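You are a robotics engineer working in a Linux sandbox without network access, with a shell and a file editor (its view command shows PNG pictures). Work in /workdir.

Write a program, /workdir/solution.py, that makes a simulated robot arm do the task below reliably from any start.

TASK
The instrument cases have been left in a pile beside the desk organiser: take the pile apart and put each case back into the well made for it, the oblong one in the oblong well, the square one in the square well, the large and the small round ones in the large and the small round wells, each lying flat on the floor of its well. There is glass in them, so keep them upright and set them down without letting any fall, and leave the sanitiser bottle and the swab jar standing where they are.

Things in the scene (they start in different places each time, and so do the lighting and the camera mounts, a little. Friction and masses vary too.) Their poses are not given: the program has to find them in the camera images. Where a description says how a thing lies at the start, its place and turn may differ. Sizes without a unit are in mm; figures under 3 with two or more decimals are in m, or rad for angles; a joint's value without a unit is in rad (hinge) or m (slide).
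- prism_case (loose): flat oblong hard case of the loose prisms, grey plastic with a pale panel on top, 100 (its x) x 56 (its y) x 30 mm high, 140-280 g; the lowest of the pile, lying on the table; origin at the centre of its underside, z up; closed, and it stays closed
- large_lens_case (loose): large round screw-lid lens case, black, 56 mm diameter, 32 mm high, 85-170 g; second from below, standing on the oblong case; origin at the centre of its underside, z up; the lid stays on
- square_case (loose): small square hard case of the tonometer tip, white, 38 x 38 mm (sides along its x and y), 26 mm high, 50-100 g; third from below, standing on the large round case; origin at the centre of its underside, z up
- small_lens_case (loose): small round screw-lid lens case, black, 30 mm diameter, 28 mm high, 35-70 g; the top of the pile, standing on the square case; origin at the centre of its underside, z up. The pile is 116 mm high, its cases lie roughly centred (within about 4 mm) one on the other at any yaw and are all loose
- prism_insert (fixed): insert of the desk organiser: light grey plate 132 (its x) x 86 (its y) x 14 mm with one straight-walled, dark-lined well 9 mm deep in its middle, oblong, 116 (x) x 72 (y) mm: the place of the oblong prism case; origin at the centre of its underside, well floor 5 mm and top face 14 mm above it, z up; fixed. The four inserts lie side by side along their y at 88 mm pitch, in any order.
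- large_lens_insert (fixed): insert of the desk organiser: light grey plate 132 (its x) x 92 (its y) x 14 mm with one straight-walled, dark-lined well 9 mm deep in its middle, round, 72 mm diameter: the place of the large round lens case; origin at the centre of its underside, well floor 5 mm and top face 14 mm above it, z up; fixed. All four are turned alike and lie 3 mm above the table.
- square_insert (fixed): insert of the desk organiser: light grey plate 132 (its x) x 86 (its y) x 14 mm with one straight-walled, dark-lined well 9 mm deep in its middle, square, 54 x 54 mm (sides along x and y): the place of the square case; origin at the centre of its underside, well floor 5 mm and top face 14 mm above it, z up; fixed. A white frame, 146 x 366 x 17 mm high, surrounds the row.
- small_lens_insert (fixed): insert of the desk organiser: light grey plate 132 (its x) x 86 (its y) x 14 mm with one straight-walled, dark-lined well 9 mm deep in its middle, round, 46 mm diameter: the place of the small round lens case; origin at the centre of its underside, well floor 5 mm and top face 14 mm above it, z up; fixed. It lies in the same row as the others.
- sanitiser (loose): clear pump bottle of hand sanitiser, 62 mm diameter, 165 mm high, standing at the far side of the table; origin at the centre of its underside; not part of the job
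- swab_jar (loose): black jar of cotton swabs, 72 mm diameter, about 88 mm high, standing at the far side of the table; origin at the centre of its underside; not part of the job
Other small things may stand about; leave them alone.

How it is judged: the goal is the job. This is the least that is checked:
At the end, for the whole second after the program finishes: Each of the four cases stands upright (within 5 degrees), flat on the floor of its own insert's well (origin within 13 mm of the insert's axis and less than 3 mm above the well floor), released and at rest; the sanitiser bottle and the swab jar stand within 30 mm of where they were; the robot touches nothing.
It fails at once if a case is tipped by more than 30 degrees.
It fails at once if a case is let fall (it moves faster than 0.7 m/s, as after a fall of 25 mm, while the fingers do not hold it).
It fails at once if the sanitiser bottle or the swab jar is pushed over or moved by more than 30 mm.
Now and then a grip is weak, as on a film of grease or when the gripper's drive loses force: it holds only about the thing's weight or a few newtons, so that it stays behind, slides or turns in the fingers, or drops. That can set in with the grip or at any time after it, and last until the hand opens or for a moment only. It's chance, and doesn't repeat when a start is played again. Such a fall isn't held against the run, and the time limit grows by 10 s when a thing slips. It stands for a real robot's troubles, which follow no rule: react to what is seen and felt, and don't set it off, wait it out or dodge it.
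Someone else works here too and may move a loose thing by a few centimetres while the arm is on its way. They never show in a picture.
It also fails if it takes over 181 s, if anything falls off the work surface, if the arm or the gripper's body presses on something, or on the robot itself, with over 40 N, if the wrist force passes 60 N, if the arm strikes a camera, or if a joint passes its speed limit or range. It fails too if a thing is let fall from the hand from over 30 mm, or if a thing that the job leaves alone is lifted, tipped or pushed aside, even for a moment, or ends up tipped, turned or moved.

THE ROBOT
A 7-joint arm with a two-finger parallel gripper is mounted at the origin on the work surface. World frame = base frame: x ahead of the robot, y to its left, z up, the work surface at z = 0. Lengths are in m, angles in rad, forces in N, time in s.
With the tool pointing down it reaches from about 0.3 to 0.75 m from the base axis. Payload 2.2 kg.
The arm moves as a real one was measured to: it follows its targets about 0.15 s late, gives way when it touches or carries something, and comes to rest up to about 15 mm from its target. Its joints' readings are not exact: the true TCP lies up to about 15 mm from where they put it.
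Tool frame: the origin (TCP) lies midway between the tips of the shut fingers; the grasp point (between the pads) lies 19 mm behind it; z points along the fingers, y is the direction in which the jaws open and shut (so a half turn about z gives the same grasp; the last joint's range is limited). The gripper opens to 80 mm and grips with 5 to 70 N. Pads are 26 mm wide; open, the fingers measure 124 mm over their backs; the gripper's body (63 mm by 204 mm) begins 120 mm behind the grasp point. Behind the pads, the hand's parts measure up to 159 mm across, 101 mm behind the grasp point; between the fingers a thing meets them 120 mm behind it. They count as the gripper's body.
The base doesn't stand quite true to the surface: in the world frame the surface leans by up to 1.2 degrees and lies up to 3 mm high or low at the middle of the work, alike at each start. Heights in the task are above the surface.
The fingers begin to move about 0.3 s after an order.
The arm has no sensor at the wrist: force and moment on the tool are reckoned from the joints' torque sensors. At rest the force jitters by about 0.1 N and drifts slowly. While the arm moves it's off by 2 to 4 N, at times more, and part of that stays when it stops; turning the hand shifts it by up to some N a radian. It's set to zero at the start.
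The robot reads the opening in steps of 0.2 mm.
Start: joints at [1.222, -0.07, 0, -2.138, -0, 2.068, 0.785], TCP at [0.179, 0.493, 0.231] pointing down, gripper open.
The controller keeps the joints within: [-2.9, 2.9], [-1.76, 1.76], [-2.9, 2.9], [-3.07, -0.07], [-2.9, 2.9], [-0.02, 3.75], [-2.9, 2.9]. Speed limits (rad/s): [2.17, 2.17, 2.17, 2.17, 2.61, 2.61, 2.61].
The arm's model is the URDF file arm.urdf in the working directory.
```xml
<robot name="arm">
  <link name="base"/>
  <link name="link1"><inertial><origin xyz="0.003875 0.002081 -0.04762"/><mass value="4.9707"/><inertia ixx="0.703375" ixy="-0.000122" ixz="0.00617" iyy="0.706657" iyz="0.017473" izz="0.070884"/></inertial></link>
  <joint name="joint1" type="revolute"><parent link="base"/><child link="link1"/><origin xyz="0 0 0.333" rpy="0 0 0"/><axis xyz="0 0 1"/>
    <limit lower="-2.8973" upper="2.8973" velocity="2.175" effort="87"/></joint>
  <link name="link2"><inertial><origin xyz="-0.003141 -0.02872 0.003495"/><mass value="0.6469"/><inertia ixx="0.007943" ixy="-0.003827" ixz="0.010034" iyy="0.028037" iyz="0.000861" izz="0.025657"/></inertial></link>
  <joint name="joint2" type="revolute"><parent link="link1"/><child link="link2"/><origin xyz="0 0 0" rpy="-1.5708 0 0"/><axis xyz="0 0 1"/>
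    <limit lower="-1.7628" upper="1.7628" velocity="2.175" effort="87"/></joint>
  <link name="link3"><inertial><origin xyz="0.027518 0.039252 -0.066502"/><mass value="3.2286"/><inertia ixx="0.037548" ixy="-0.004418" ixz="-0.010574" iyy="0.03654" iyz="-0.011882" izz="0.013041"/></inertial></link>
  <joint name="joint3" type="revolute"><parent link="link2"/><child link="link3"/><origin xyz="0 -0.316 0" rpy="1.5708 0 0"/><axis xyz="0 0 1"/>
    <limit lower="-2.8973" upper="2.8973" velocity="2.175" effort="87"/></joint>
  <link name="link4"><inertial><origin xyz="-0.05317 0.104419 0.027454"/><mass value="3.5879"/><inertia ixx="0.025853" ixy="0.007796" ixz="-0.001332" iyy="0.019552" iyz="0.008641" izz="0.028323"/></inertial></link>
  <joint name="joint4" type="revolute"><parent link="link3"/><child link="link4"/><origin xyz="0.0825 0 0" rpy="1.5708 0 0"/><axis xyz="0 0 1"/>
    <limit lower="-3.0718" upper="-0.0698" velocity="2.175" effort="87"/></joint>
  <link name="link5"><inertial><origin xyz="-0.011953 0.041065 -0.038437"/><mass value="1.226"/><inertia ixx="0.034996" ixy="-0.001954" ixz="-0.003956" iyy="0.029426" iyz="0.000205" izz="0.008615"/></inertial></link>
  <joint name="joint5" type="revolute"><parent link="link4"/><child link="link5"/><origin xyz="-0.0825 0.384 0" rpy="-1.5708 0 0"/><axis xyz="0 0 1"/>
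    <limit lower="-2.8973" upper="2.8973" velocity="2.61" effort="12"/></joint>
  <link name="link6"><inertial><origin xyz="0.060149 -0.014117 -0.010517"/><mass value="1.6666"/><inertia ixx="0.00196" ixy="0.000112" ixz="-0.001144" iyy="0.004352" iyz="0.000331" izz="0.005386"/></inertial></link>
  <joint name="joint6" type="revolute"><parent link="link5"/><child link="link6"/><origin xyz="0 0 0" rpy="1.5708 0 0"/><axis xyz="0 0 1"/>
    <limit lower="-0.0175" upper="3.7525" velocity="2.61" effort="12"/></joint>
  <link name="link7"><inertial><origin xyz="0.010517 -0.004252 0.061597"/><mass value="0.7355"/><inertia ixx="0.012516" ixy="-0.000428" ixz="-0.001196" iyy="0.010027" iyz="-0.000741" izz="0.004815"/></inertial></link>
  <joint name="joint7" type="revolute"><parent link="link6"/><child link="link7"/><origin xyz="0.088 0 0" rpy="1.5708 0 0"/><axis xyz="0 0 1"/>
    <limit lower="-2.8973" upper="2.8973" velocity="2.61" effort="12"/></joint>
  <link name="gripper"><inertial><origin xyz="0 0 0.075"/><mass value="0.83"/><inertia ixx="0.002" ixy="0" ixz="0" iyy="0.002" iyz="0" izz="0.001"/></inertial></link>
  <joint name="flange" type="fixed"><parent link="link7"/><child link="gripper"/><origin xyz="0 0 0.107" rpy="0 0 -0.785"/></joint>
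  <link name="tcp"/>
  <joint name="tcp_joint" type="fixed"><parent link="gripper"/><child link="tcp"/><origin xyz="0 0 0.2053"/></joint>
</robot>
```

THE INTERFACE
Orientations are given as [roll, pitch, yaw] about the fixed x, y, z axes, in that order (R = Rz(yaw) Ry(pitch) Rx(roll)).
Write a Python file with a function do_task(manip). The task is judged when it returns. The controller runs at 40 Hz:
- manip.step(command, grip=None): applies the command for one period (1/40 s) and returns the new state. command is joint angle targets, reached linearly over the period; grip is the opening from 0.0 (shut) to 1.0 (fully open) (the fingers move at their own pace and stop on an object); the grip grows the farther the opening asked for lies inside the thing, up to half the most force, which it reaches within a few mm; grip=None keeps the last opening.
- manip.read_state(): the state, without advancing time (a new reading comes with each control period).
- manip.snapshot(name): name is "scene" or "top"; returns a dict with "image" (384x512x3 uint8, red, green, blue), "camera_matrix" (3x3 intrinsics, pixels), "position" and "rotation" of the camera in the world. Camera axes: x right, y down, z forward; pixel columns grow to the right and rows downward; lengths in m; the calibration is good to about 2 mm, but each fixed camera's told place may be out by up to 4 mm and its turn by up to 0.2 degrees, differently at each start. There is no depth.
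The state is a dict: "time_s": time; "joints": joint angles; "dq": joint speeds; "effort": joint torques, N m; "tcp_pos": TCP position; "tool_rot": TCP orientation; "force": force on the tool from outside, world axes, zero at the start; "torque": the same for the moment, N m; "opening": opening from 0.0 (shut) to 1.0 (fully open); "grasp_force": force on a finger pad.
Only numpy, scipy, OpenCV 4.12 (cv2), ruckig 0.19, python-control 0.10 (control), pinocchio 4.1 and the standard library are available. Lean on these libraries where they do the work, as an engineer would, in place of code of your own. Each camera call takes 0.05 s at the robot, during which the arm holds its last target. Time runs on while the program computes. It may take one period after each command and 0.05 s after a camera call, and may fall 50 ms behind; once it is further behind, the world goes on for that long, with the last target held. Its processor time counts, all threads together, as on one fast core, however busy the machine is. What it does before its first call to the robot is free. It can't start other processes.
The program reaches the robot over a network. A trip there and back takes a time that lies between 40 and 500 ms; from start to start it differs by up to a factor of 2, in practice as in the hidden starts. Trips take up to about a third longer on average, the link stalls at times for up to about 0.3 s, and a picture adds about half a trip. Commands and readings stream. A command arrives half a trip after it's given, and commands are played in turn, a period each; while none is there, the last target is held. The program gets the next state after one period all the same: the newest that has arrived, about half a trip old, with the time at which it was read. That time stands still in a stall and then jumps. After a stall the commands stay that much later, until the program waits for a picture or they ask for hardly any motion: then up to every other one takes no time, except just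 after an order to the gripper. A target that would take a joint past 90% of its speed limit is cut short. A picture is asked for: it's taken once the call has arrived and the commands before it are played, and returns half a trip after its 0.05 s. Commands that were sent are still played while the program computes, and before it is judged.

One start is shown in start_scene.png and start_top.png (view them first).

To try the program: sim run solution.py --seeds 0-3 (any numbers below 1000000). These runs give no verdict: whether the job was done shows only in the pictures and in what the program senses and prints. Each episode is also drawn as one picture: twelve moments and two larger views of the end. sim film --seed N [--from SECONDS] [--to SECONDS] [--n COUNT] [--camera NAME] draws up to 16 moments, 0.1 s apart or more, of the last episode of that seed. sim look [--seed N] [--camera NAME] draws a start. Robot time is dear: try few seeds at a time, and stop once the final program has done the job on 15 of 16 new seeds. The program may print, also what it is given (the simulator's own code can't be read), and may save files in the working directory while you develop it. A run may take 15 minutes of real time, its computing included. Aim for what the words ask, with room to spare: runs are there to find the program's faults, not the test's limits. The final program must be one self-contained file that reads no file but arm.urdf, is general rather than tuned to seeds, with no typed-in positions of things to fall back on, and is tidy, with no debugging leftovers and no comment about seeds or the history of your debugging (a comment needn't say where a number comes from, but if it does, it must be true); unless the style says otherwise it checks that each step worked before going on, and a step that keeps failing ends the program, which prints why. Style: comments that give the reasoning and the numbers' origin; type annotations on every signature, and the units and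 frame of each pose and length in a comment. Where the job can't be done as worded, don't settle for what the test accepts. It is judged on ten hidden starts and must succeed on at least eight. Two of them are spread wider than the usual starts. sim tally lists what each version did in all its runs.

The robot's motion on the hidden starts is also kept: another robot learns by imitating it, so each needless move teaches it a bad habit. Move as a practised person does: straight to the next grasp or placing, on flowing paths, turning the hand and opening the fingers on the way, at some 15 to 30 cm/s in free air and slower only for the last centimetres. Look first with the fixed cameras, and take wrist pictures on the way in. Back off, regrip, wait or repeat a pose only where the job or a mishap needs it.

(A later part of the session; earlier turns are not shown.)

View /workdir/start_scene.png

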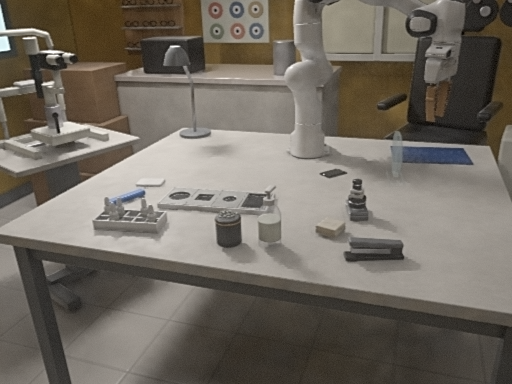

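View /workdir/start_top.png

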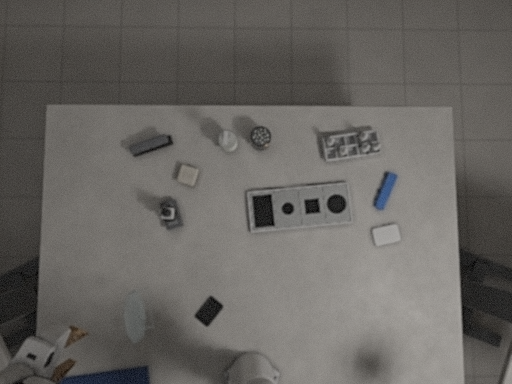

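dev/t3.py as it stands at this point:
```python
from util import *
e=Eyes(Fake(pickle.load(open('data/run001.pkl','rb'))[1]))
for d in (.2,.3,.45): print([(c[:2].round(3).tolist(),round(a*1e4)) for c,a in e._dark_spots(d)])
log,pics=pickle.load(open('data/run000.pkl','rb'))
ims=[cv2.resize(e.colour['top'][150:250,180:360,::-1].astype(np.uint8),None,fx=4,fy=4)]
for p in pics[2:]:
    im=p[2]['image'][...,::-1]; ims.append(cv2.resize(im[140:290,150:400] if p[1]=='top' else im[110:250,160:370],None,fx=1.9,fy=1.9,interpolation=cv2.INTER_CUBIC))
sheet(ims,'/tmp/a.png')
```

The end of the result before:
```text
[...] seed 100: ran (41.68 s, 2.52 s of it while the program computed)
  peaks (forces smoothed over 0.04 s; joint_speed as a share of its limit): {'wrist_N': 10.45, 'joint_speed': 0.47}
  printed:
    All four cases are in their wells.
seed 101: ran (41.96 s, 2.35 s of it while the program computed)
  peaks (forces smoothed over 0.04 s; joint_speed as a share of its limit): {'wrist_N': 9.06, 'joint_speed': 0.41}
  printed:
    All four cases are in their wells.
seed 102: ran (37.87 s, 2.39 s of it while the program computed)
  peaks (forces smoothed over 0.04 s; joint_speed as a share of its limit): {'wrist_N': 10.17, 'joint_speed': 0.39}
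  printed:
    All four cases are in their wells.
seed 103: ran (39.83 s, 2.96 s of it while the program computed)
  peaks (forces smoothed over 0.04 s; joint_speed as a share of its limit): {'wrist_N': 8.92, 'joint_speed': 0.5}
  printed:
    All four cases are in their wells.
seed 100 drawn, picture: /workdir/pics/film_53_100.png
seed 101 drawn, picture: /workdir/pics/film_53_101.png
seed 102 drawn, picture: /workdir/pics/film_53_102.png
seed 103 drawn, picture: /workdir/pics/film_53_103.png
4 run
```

```bash
cd /workdir && cat > dev/ends.py <<'P'
import sys,glob,cv2,numpy as np
rows=[]
for n in sys.argv[1:]:
    f=max(glob.glob(f'pics/film_*_{n}.png'),key=lambda f:int(f.split('_')[1])); im=cv2.imread(f)
    a=im[675+110:675+330,130:480]; b=im[675+175:675+325,600+130:600+450]
    a=cv2.resize(a,None,fx=2,fy=2,interpolation=cv2.INTER_CUBIC); b=cv2.resize(b,(939,440),interpolation=cv2.INTER_CUBIC)
    r=cv2.convertScaleAbs(np.hstack([a,b]),alpha=1.2); cv2.putText(r,n,(5,30),0,1,(0,0,255),2); rows.append(r)
cv2.imwrite('/tmp/a.png',np.vstack(rows))
P
python dev/ends.py 100 101 102 103
```

View /tmp/a.png

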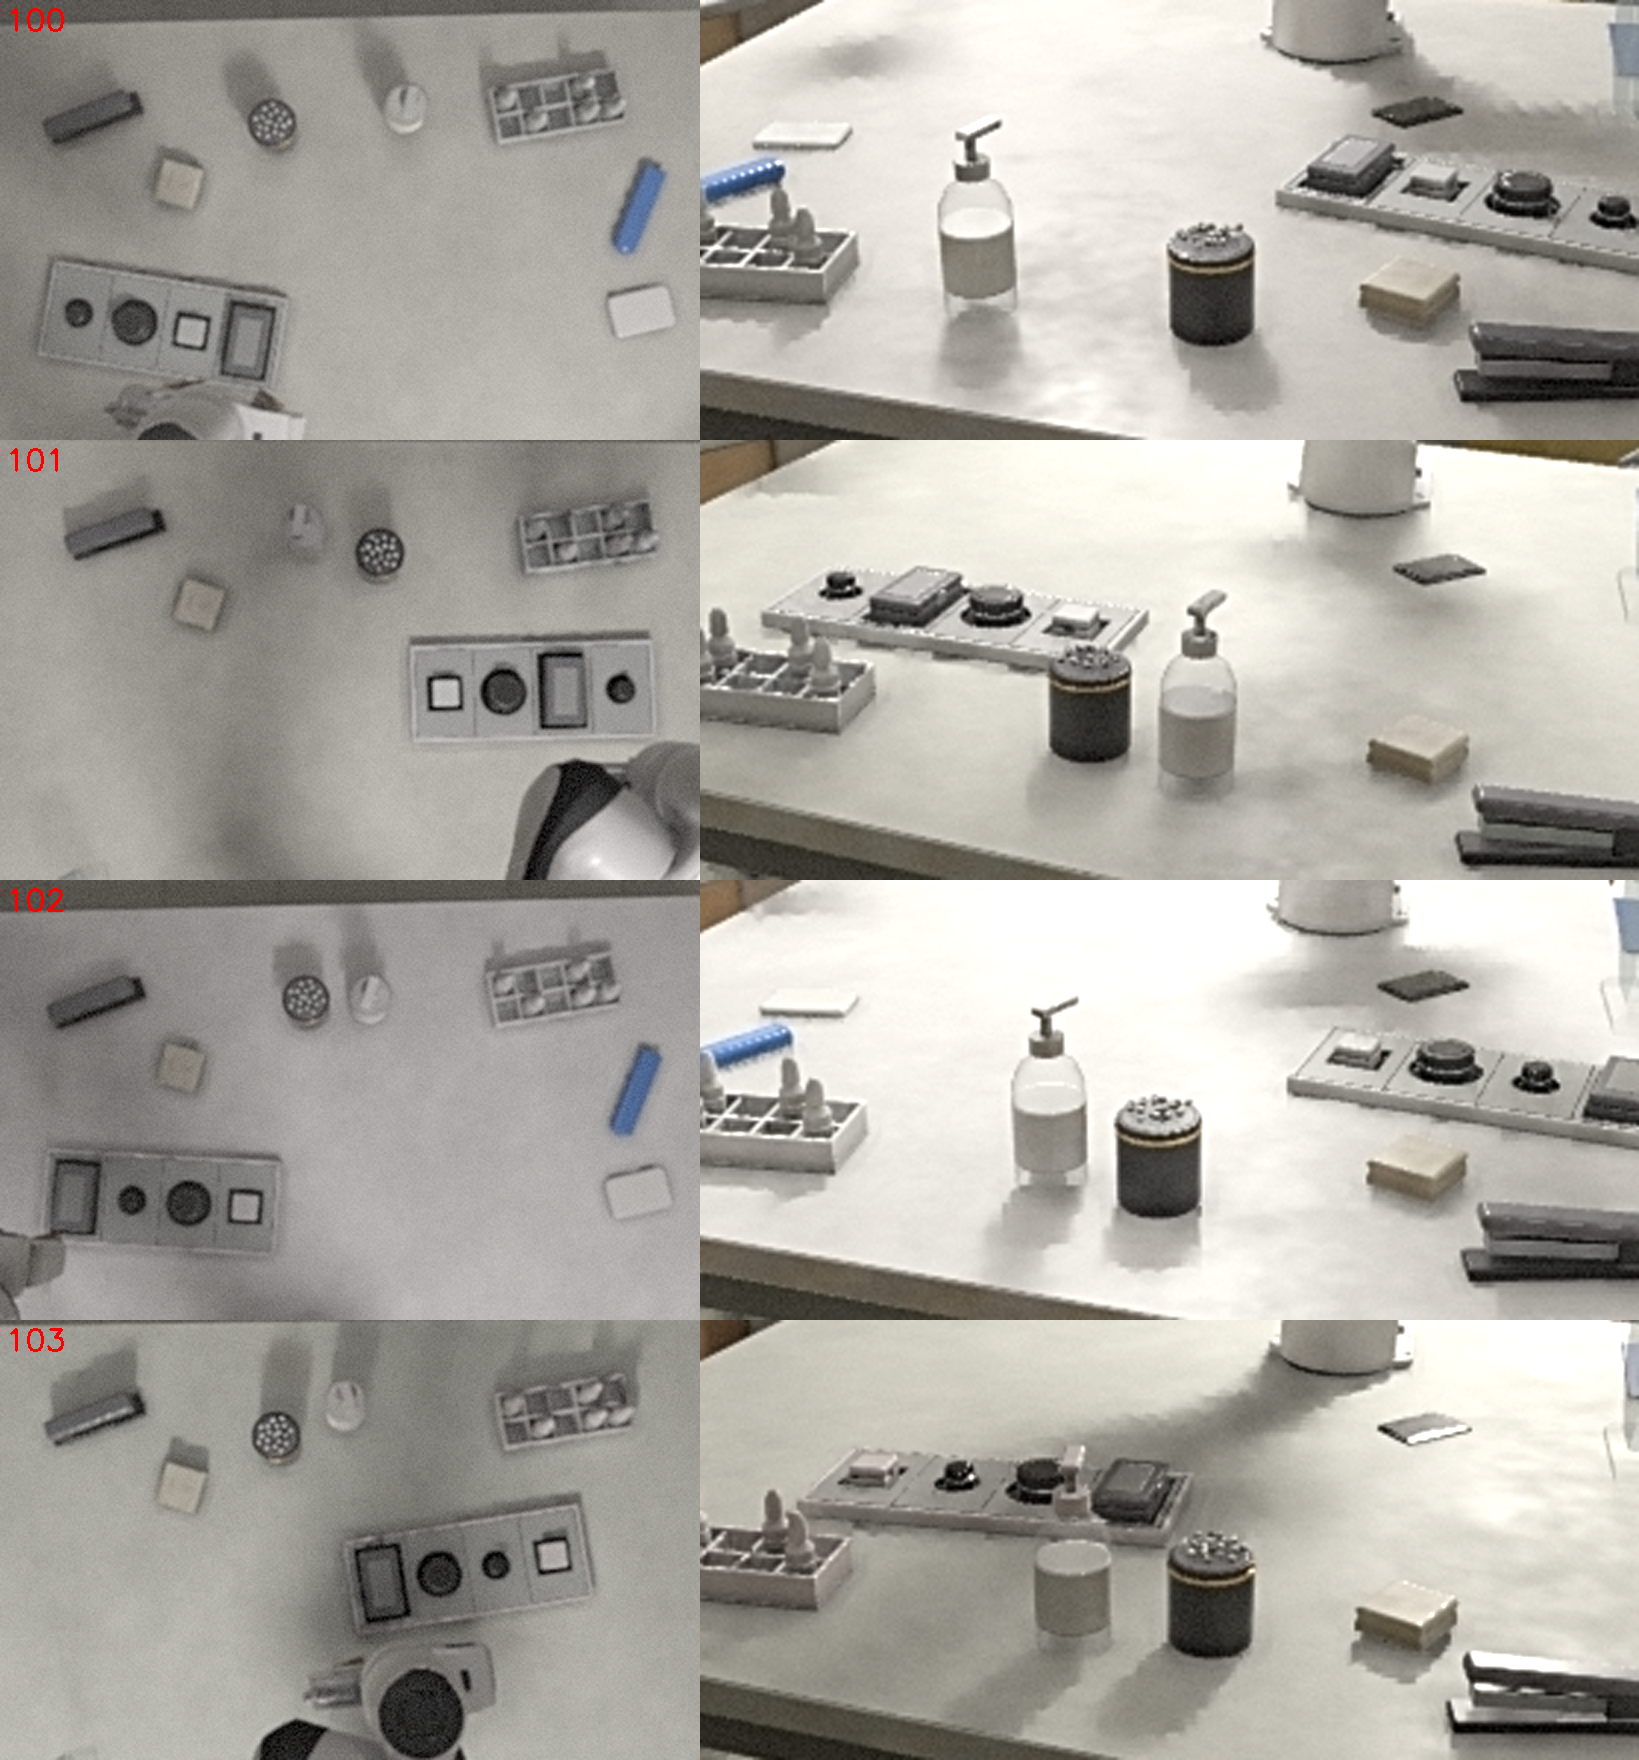

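```bash
cd /workdir && sed -i 's/600+130:600+450/600+150:600+500/' dev/ends.py; sim run solution.py --seeds 104-107 | grep -v -e drawn -e printed:; python dev/ends.py 104 105 106 107
```

View /tmp/a.png

```text
seed 104: ran (39.49 s, 3.23 s of it while the program computed)
  peaks (forces smoothed over 0.04 s; joint_speed as a share of its limit): {'wrist_N': 10.17, 'joint_speed': 0.44}
    The small round case: it touched down 4 mm high; looking again.
    All four cases are in their wells.
seed 105: ran (39.62 s, 2.64 s of it while the program computed)
  peaks (forces smoothed over 0.04 s; joint_speed as a share of its limit): {'wrist_N': 8.62, 'joint_speed': 0.46}
    All four cases are in their wells.
seed 106: ran (41.78 s, 2.65 s of it while the program computed)
  peaks (forces smoothed over 0.04 s; joint_speed as a share of its limit): {'wrist_N': 8.76, 'joint_speed': 0.5}
    All four cases are in their wells.
seed 107: ran (45.93 s, 3.32 s of it while the program computed)
  peaks (forces smoothed over 0.04 s; joint_speed as a share of its limit): {'wrist_N': 8.95, 'joint_speed': 0.44}
    The small round case: it slipped out of the fingers; looking again.
    All four cases are in their wells.
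4 run
```

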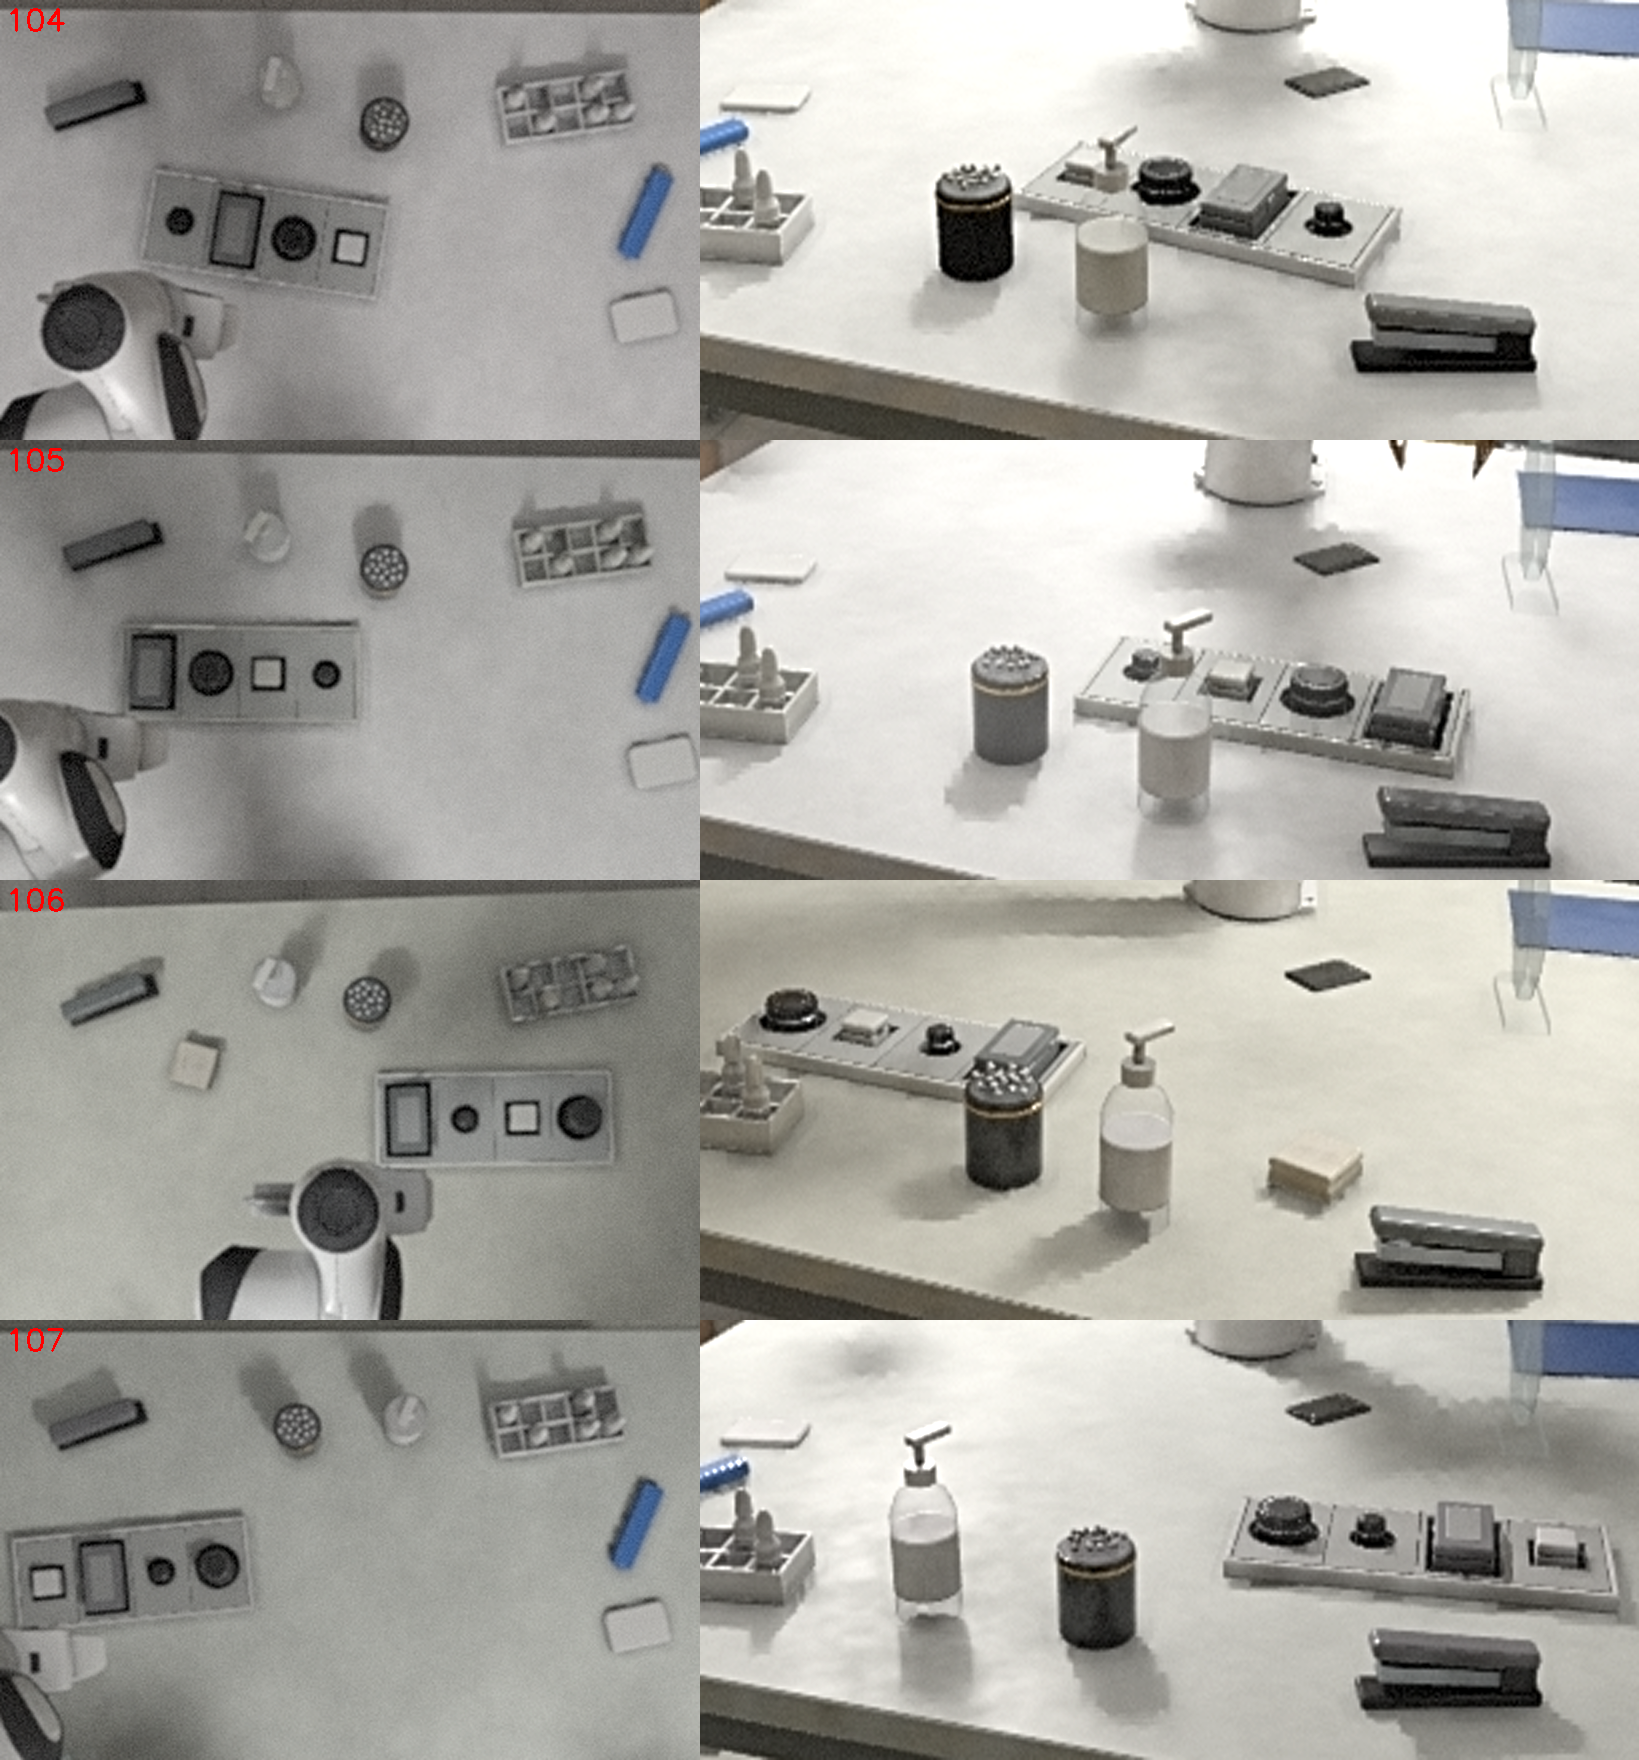

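```bash
cd /workdir && sim film --seed 107 --from 5 --to 11 --n 12; sim run solution.py --seeds 108-111 | grep -v -e drawn -e printed:; python dev/ends.py 108 109 110 111
```

View /tmp/a.png

```text
picture: /workdir/pics/part_2_107.png
seed 108: ran (40.83 s, 2.52 s of it while the program computed)
  peaks (forces smoothed over 0.04 s; joint_speed as a share of its limit): {'wrist_N': 10.46, 'joint_speed': 0.7}
    All four cases are in their wells.
seed 109: ran (39.03 s, 2.63 s of it while the program computed)
  peaks (forces smoothed over 0.04 s; joint_speed as a share of its limit): {'wrist_N': 8.79, 'joint_speed': 0.27}
    All four cases are in their wells.
seed 110: ran (38.88 s, 2.81 s of it while the program computed)
  peaks (forces smoothed over 0.04 s; joint_speed as a share of its limit): {'wrist_N': 8.54, 'joint_speed': 0.52}
    All four cases are in their wells.
seed 111: ran (44.48 s, 2.58 s of it while the program computed)
  peaks (forces smoothed over 0.04 s; joint_speed as a share of its limit): {'wrist_N': 8.74, 'joint_speed': 0.46}
    All four cases are in their wells.
4 run
```

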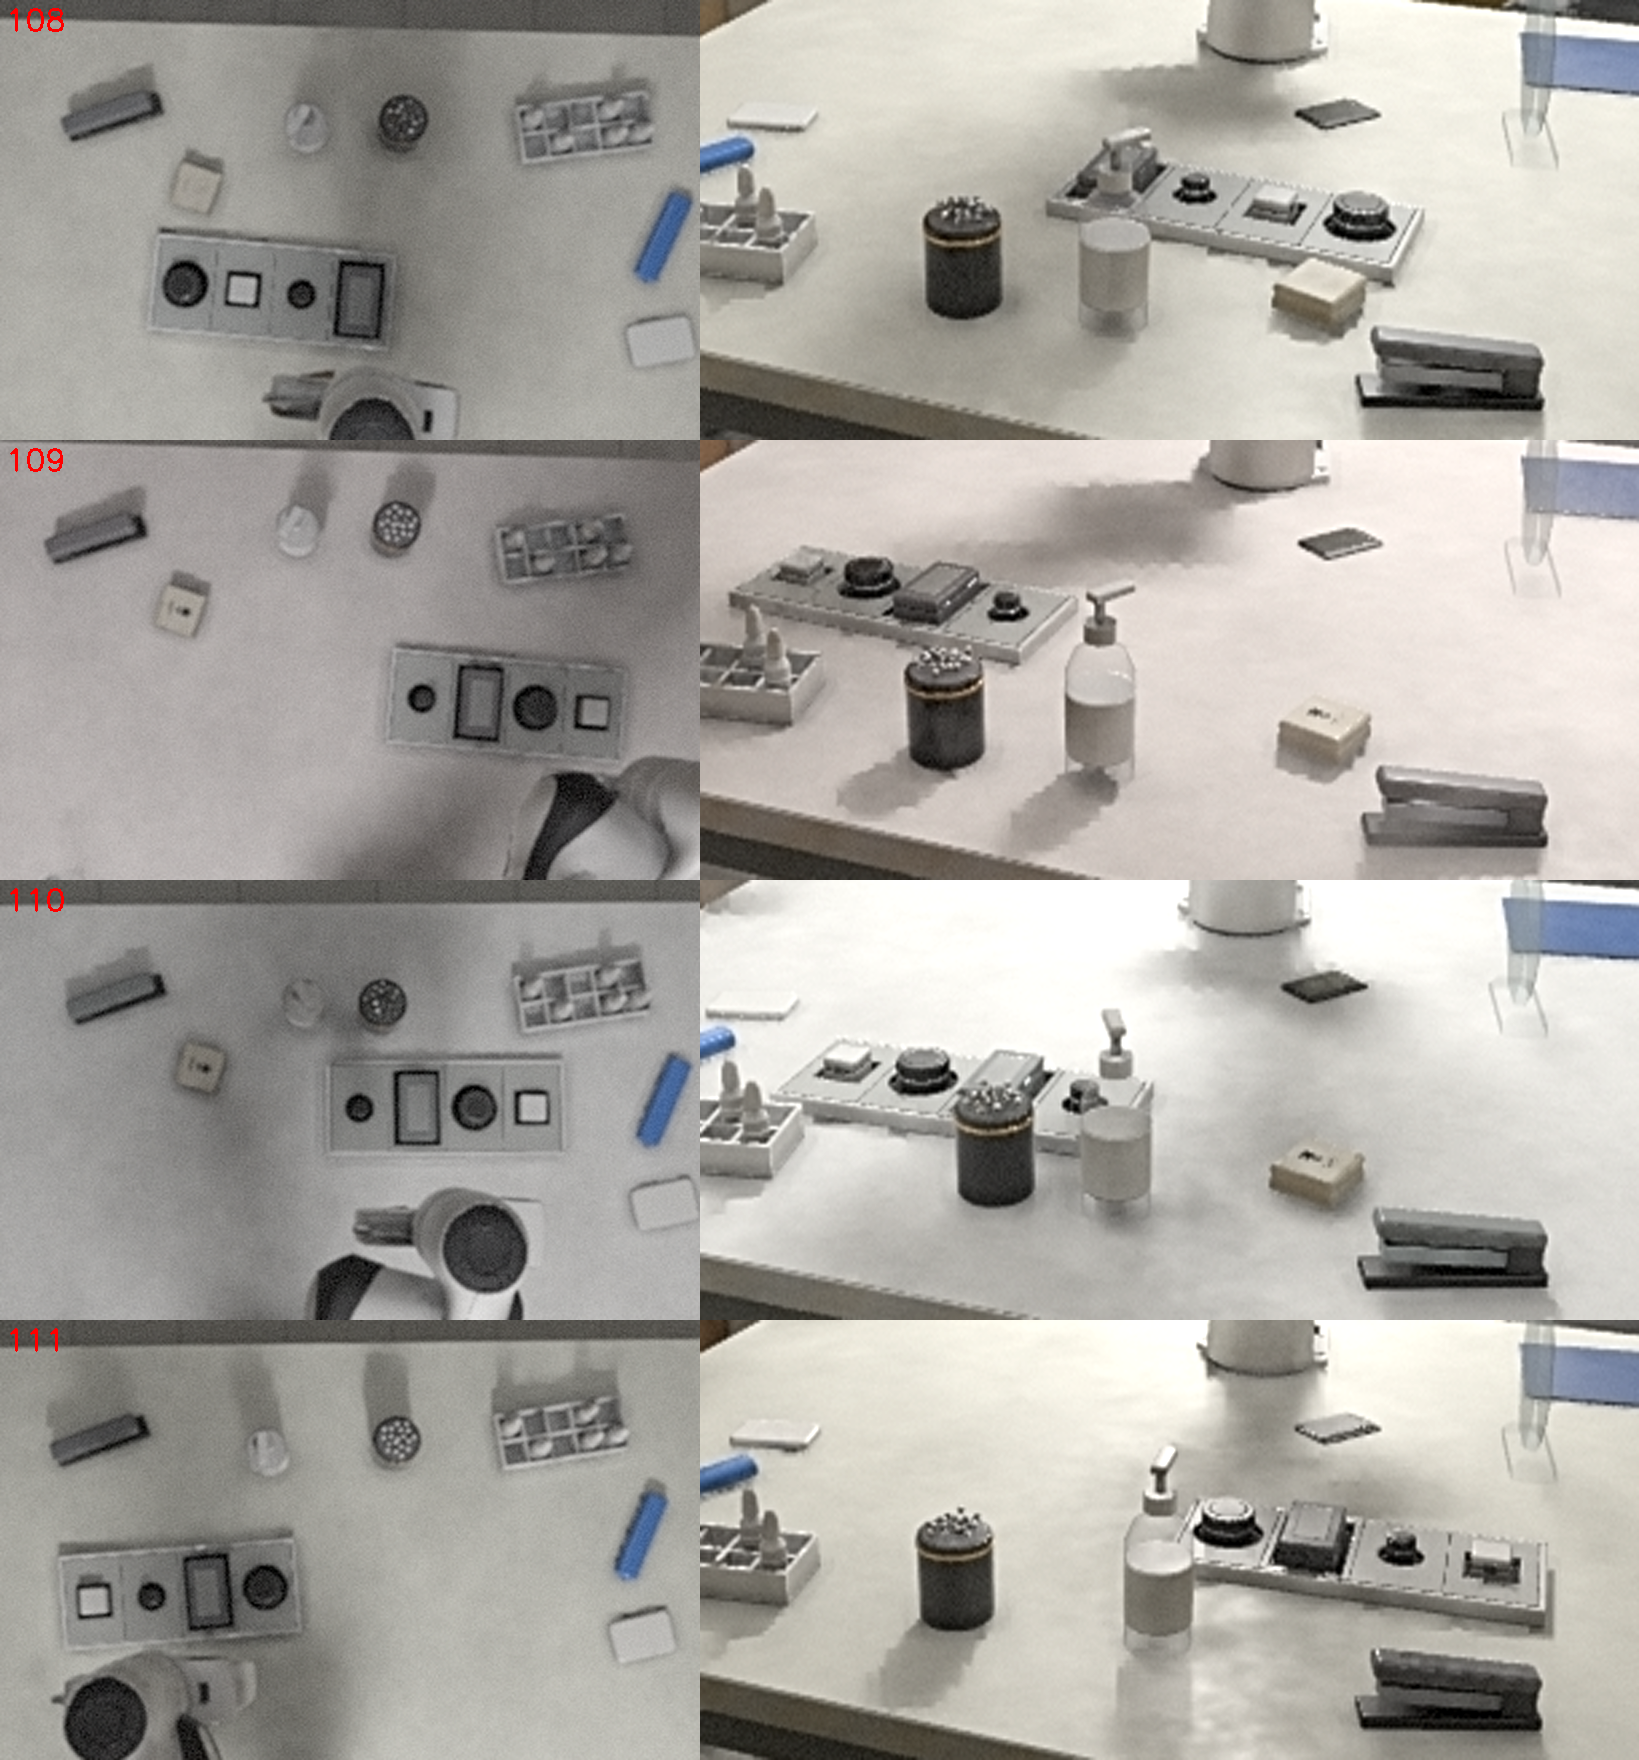

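View /workdir/pics/part_2_107.png

```bash
cd /workdir && sim run solution.py --seeds 112-115 | grep -v -e drawn -e printed:; python dev/ends.py 112 113 114 115; sim tally
```

View /tmp/a.png

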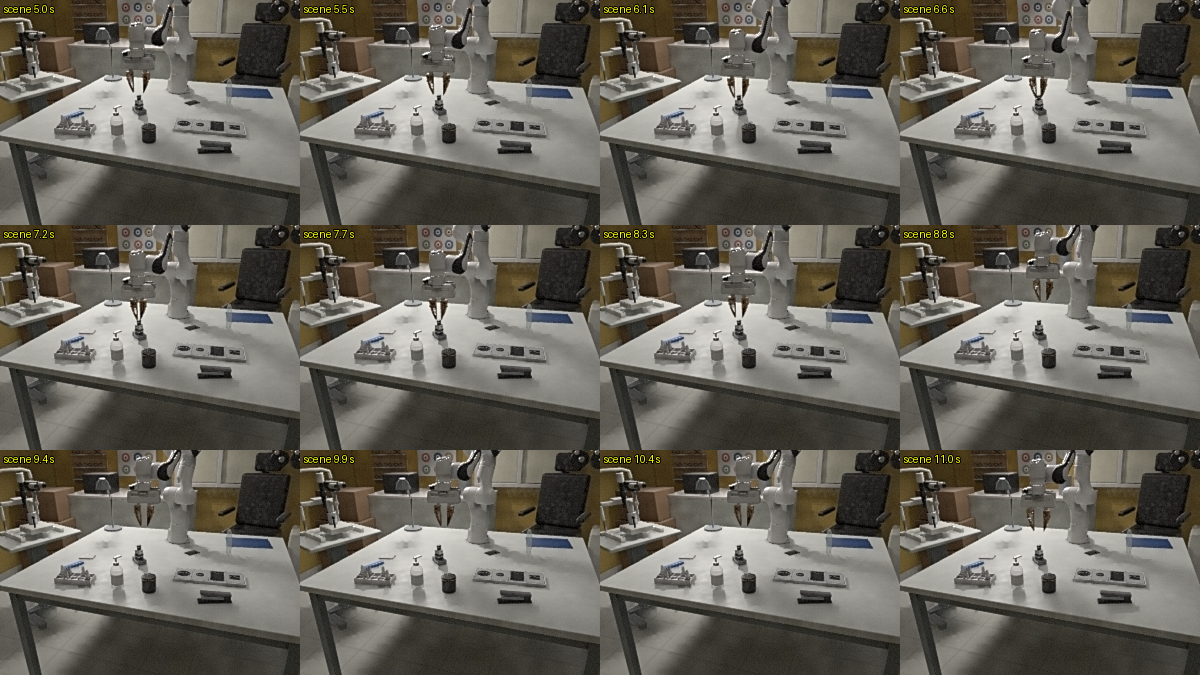

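```text
seed 112: ran (44.04 s, 2.84 s of it while the program computed)
  peaks (forces smoothed over 0.04 s; joint_speed as a share of its limit): {'wrist_N': 10.9, 'joint_speed': 0.5}
    The large round case: it slipped out of the fingers; looking again.
    All four cases are in their wells.
seed 113: ran (45.98 s, 3.34 s of it while the program computed)
  peaks (forces smoothed over 0.04 s; joint_speed as a share of its limit): {'wrist_N': 9.81, 'joint_speed': 0.49}
    The large round case is not seated; setting it again.
    All four cases are in their wells.
seed 114: ran (46.19 s, 3.07 s of it while the program computed)
  peaks (forces smoothed over 0.04 s; joint_speed as a share of its limit): {'wrist_N': 8.93, 'joint_speed': 0.48}
    The large round case: it slipped out of the fingers; looking again.
    All four cases are in their wells.
seed 115: ran (35.85 s, 2.6 s of it while the program computed)
  peaks (forces smoothed over 0.04 s; joint_speed as a share of its limit): {'wrist_N': 11.12, 'joint_speed': 0.56}
    All four cases are in their wells.
4 run
versions 1-2: 3 runs
version 3, dev/probe3.py: 20 runs, on seeds 2-21; peak wrist force 0 N, highest fall 0 mm, largest shift of a thing to be left alone 0 mm
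version 4, dev/rec.py: 2 runs, on seeds 0-1; peak wrist force 10 N, highest fall 0 mm, largest shift of a thing to be left alone 0 mm
version 5, dev/rec.py: 6 runs, on seeds 1-6; peak wrist force 10 N, highest fall 0 mm, largest shift of a thing to be left alone 0 mm
version 6, dev/rec.py: 6 runs, on seeds 6-11; peak wrist force 13 N, highest fall 0 mm, largest shift of a thing to be left alone 0 mm
version 7, dev/rec.py: 1 runs, on seeds 12; peak wrist force 10 N, highest fall 0 mm, largest shift of a thing to be left alone 0 mm
version 8, dev/rec.py: 1 runs, on seeds 13; peak wrist force 17 N, highest fall 1 mm, largest shift of a thing to be left alone 0 mm
version 9, dev/rec.py: 6 runs, on seeds 50-55; peak wrist force 4 N, highest fall 1 mm, largest shift of a thing to be left alone 0 mm
version 10, dev/rec.py: 1 runs, on seeds 12; peak wrist force 16 N, highest fall 1 mm, largest shift of a thing to be left alone 0 mm
version 11, dev/rec.py: 1 runs, on seeds 61; peak wrist force 14 N, highest fall 0 mm, largest shift of a thing to be left alone 0 mm
version 12, dev/rec.py: 1 runs, on seeds 62; peak wrist force 5 N, highest fall 118 mm, largest shift of a thing to be left alone 0 mm
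version 13, dev/rec.py: 1 runs, on seeds 62; peak wrist force 8 N, highest fall 0 mm, largest shift of a thing to be left alone 0 mm
version 14, solution.py as it stands: 16 runs, on seeds 100-115; peak wrist force 11 N, highest fall 0 mm, largest shift of a thing to be left alone 0 mm
```

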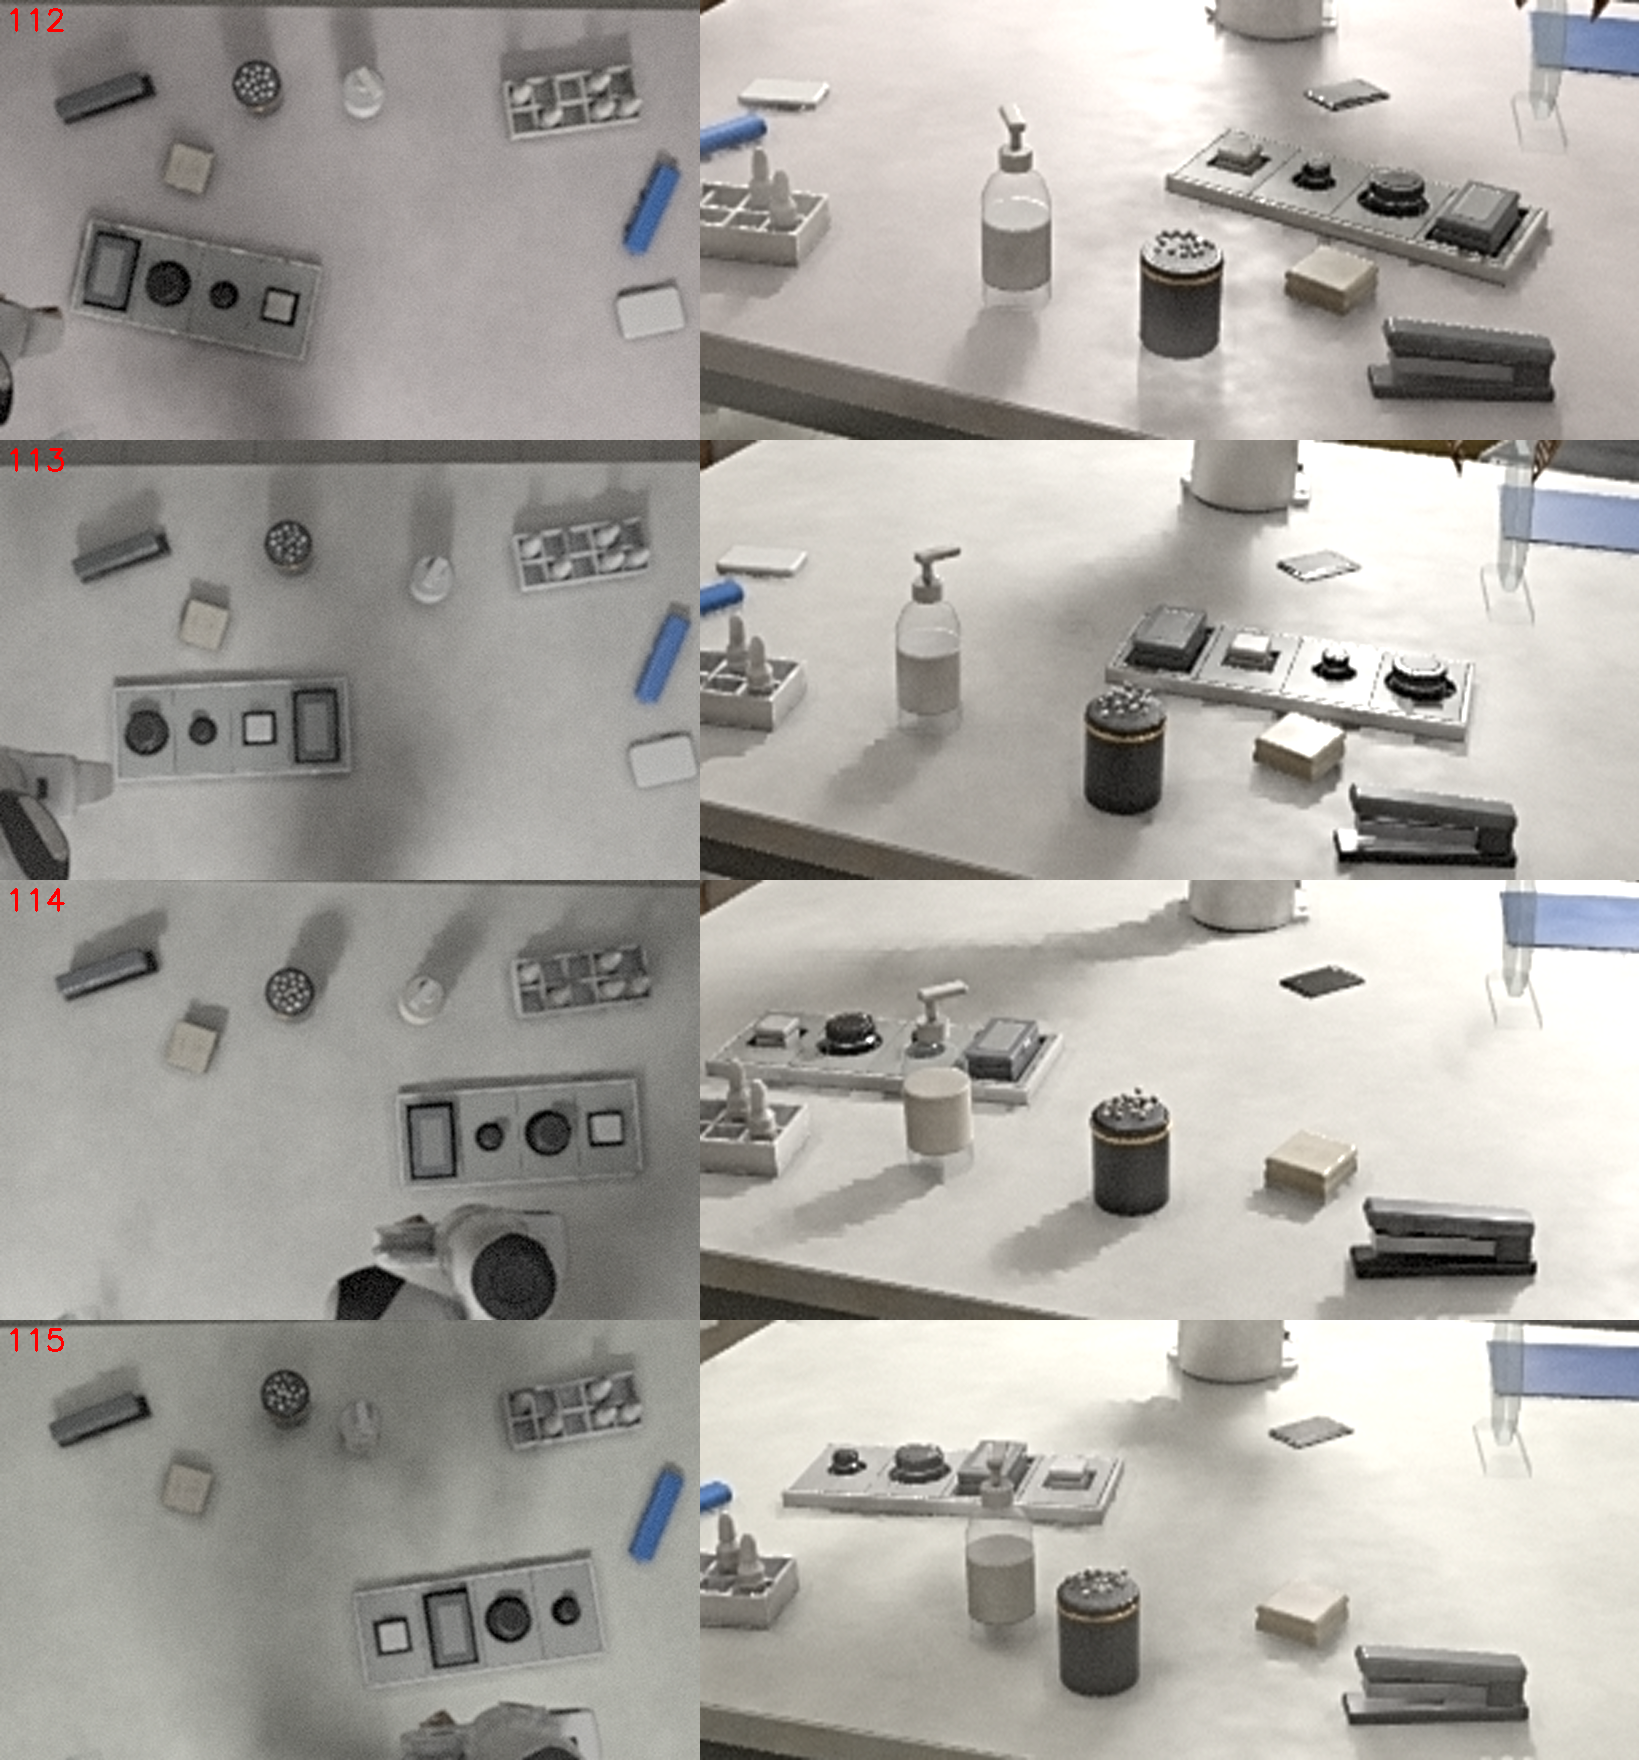

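```bash
cd /workdir && sim film --seed 113 --from 35 --to 46 --n 4; sim film --seed 112 --from 21 --to 30 --n 8; sim film --seed 114 --from 21 --to 31 --n 8; python - <<'P'
import cv2,glob,numpy as np
ims=[cv2.imread(sorted(glob.glob(f'pics/part_*_{n}.png'))[-1]) for n in (113,112,114)]
print([i.shape for i in ims]); W=max(i.shape[1] for i in ims)
cv2.imwrite('/tmp/a.png',cv2.resize(np.vstack([np.pad(i,((0,6),(0,W-i.shape[1]),(0,0))) for i in ims]),None,fx=1.5,fy=1.5,interpolation=cv2.INTER_CUBIC))
P
grep -n -i -E "seed|debug|environ|open\(|pickle|TODO" solution.py; wc -l solution.py
```

View /tmp/a.png

```text
picture: /workdir/pics/part_3_113.png
picture: /workdir/pics/part_4_112.png
picture: /workdir/pics/part_5_114.png
[(900, 1200, 3), (900, 1200, 3), (900, 1200, 3)]
1450 solution.py
```

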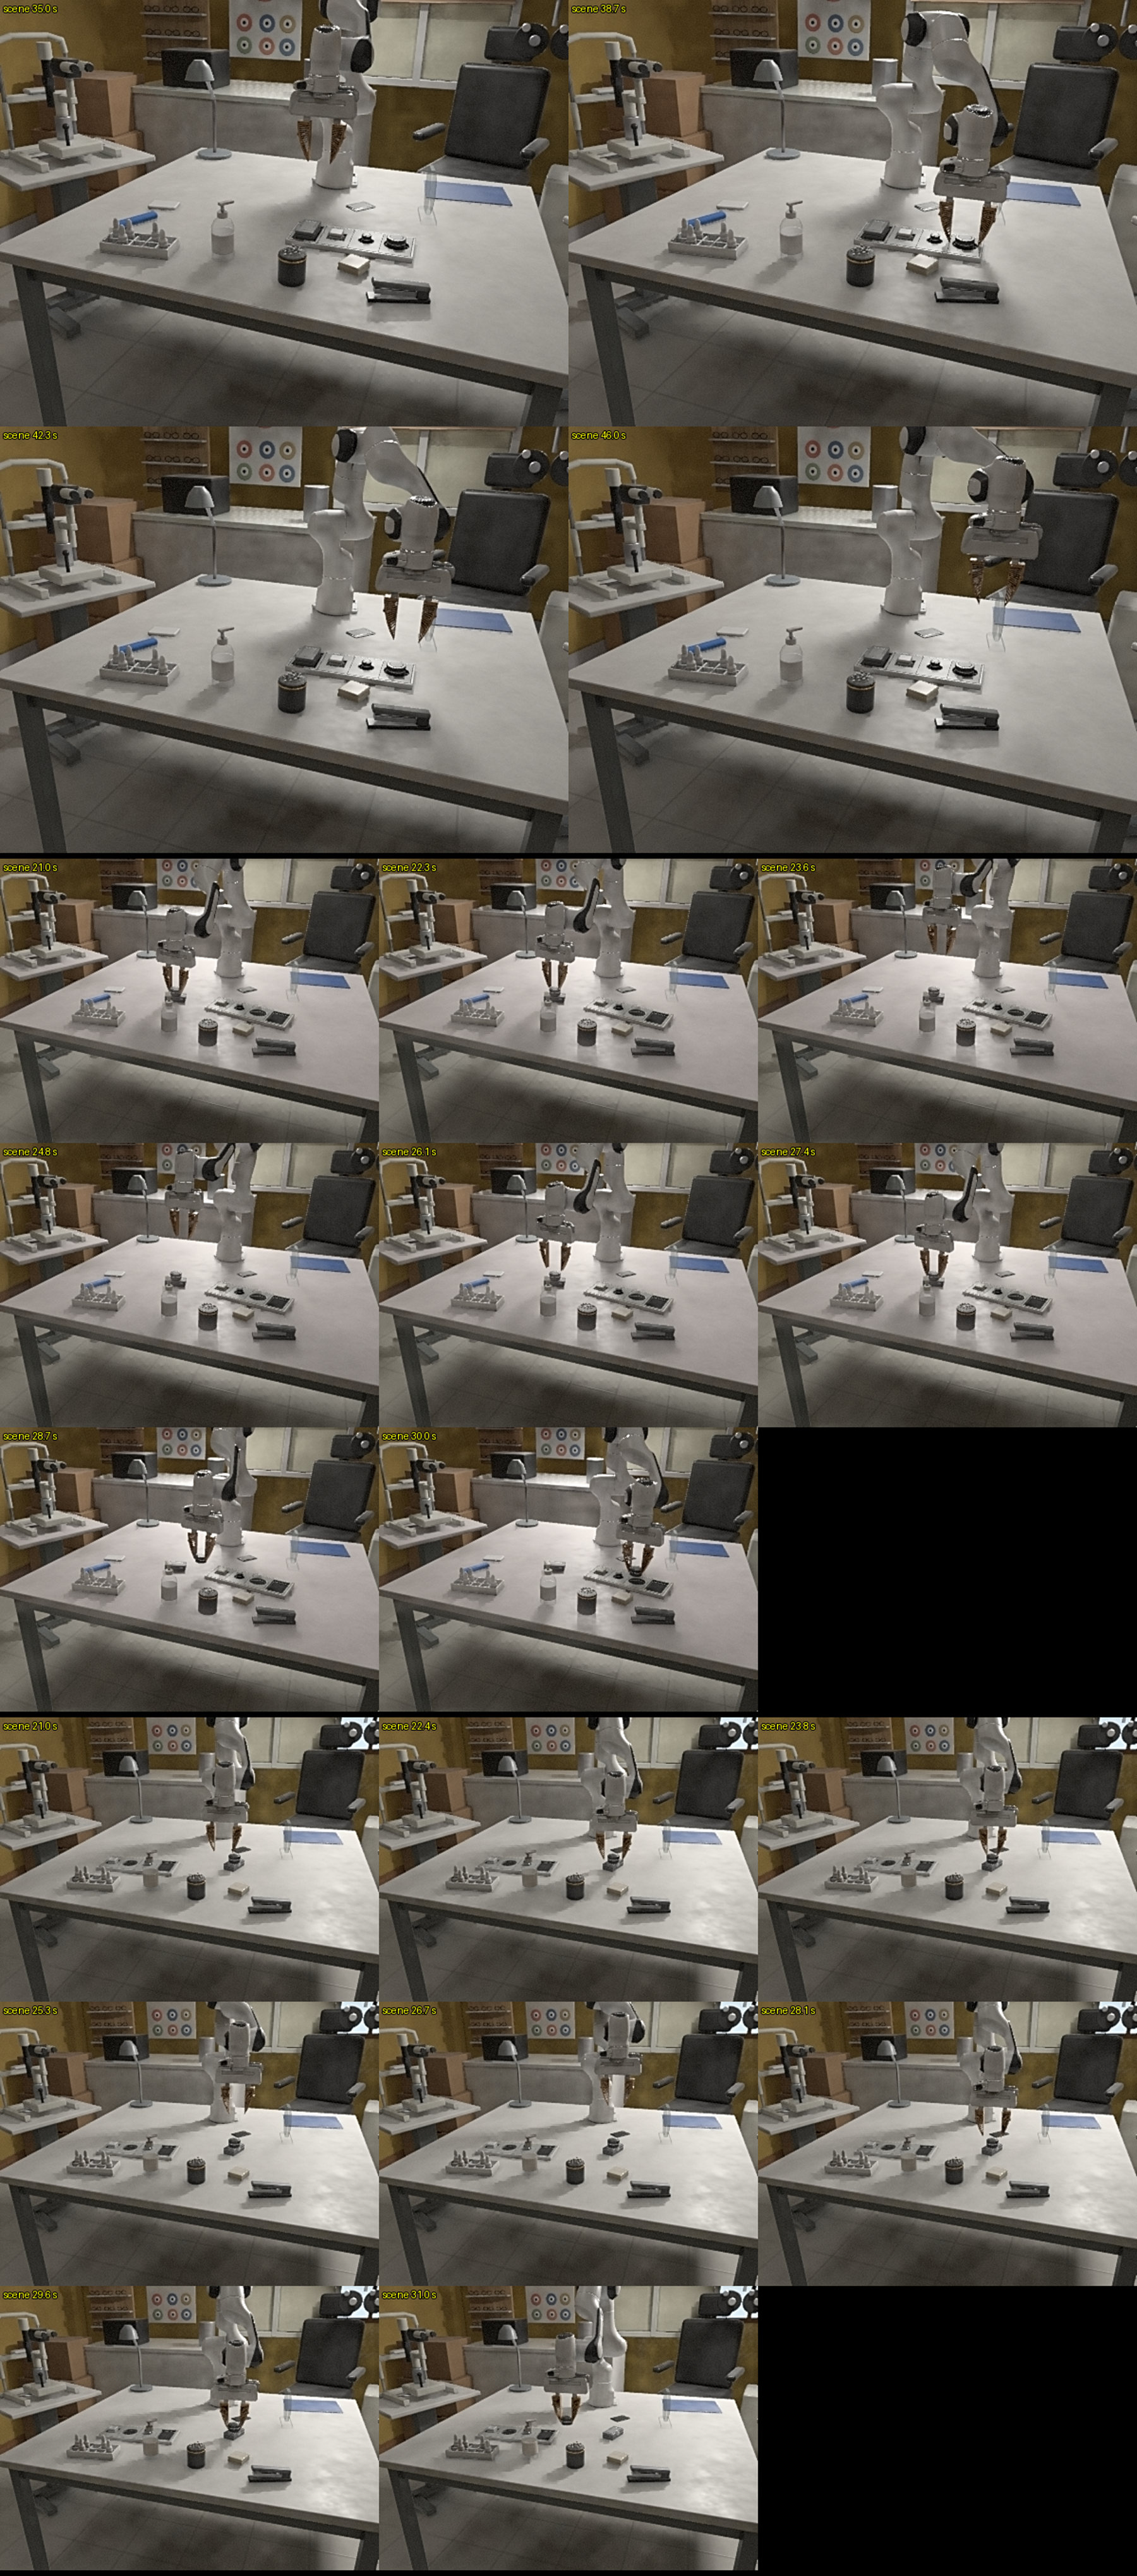

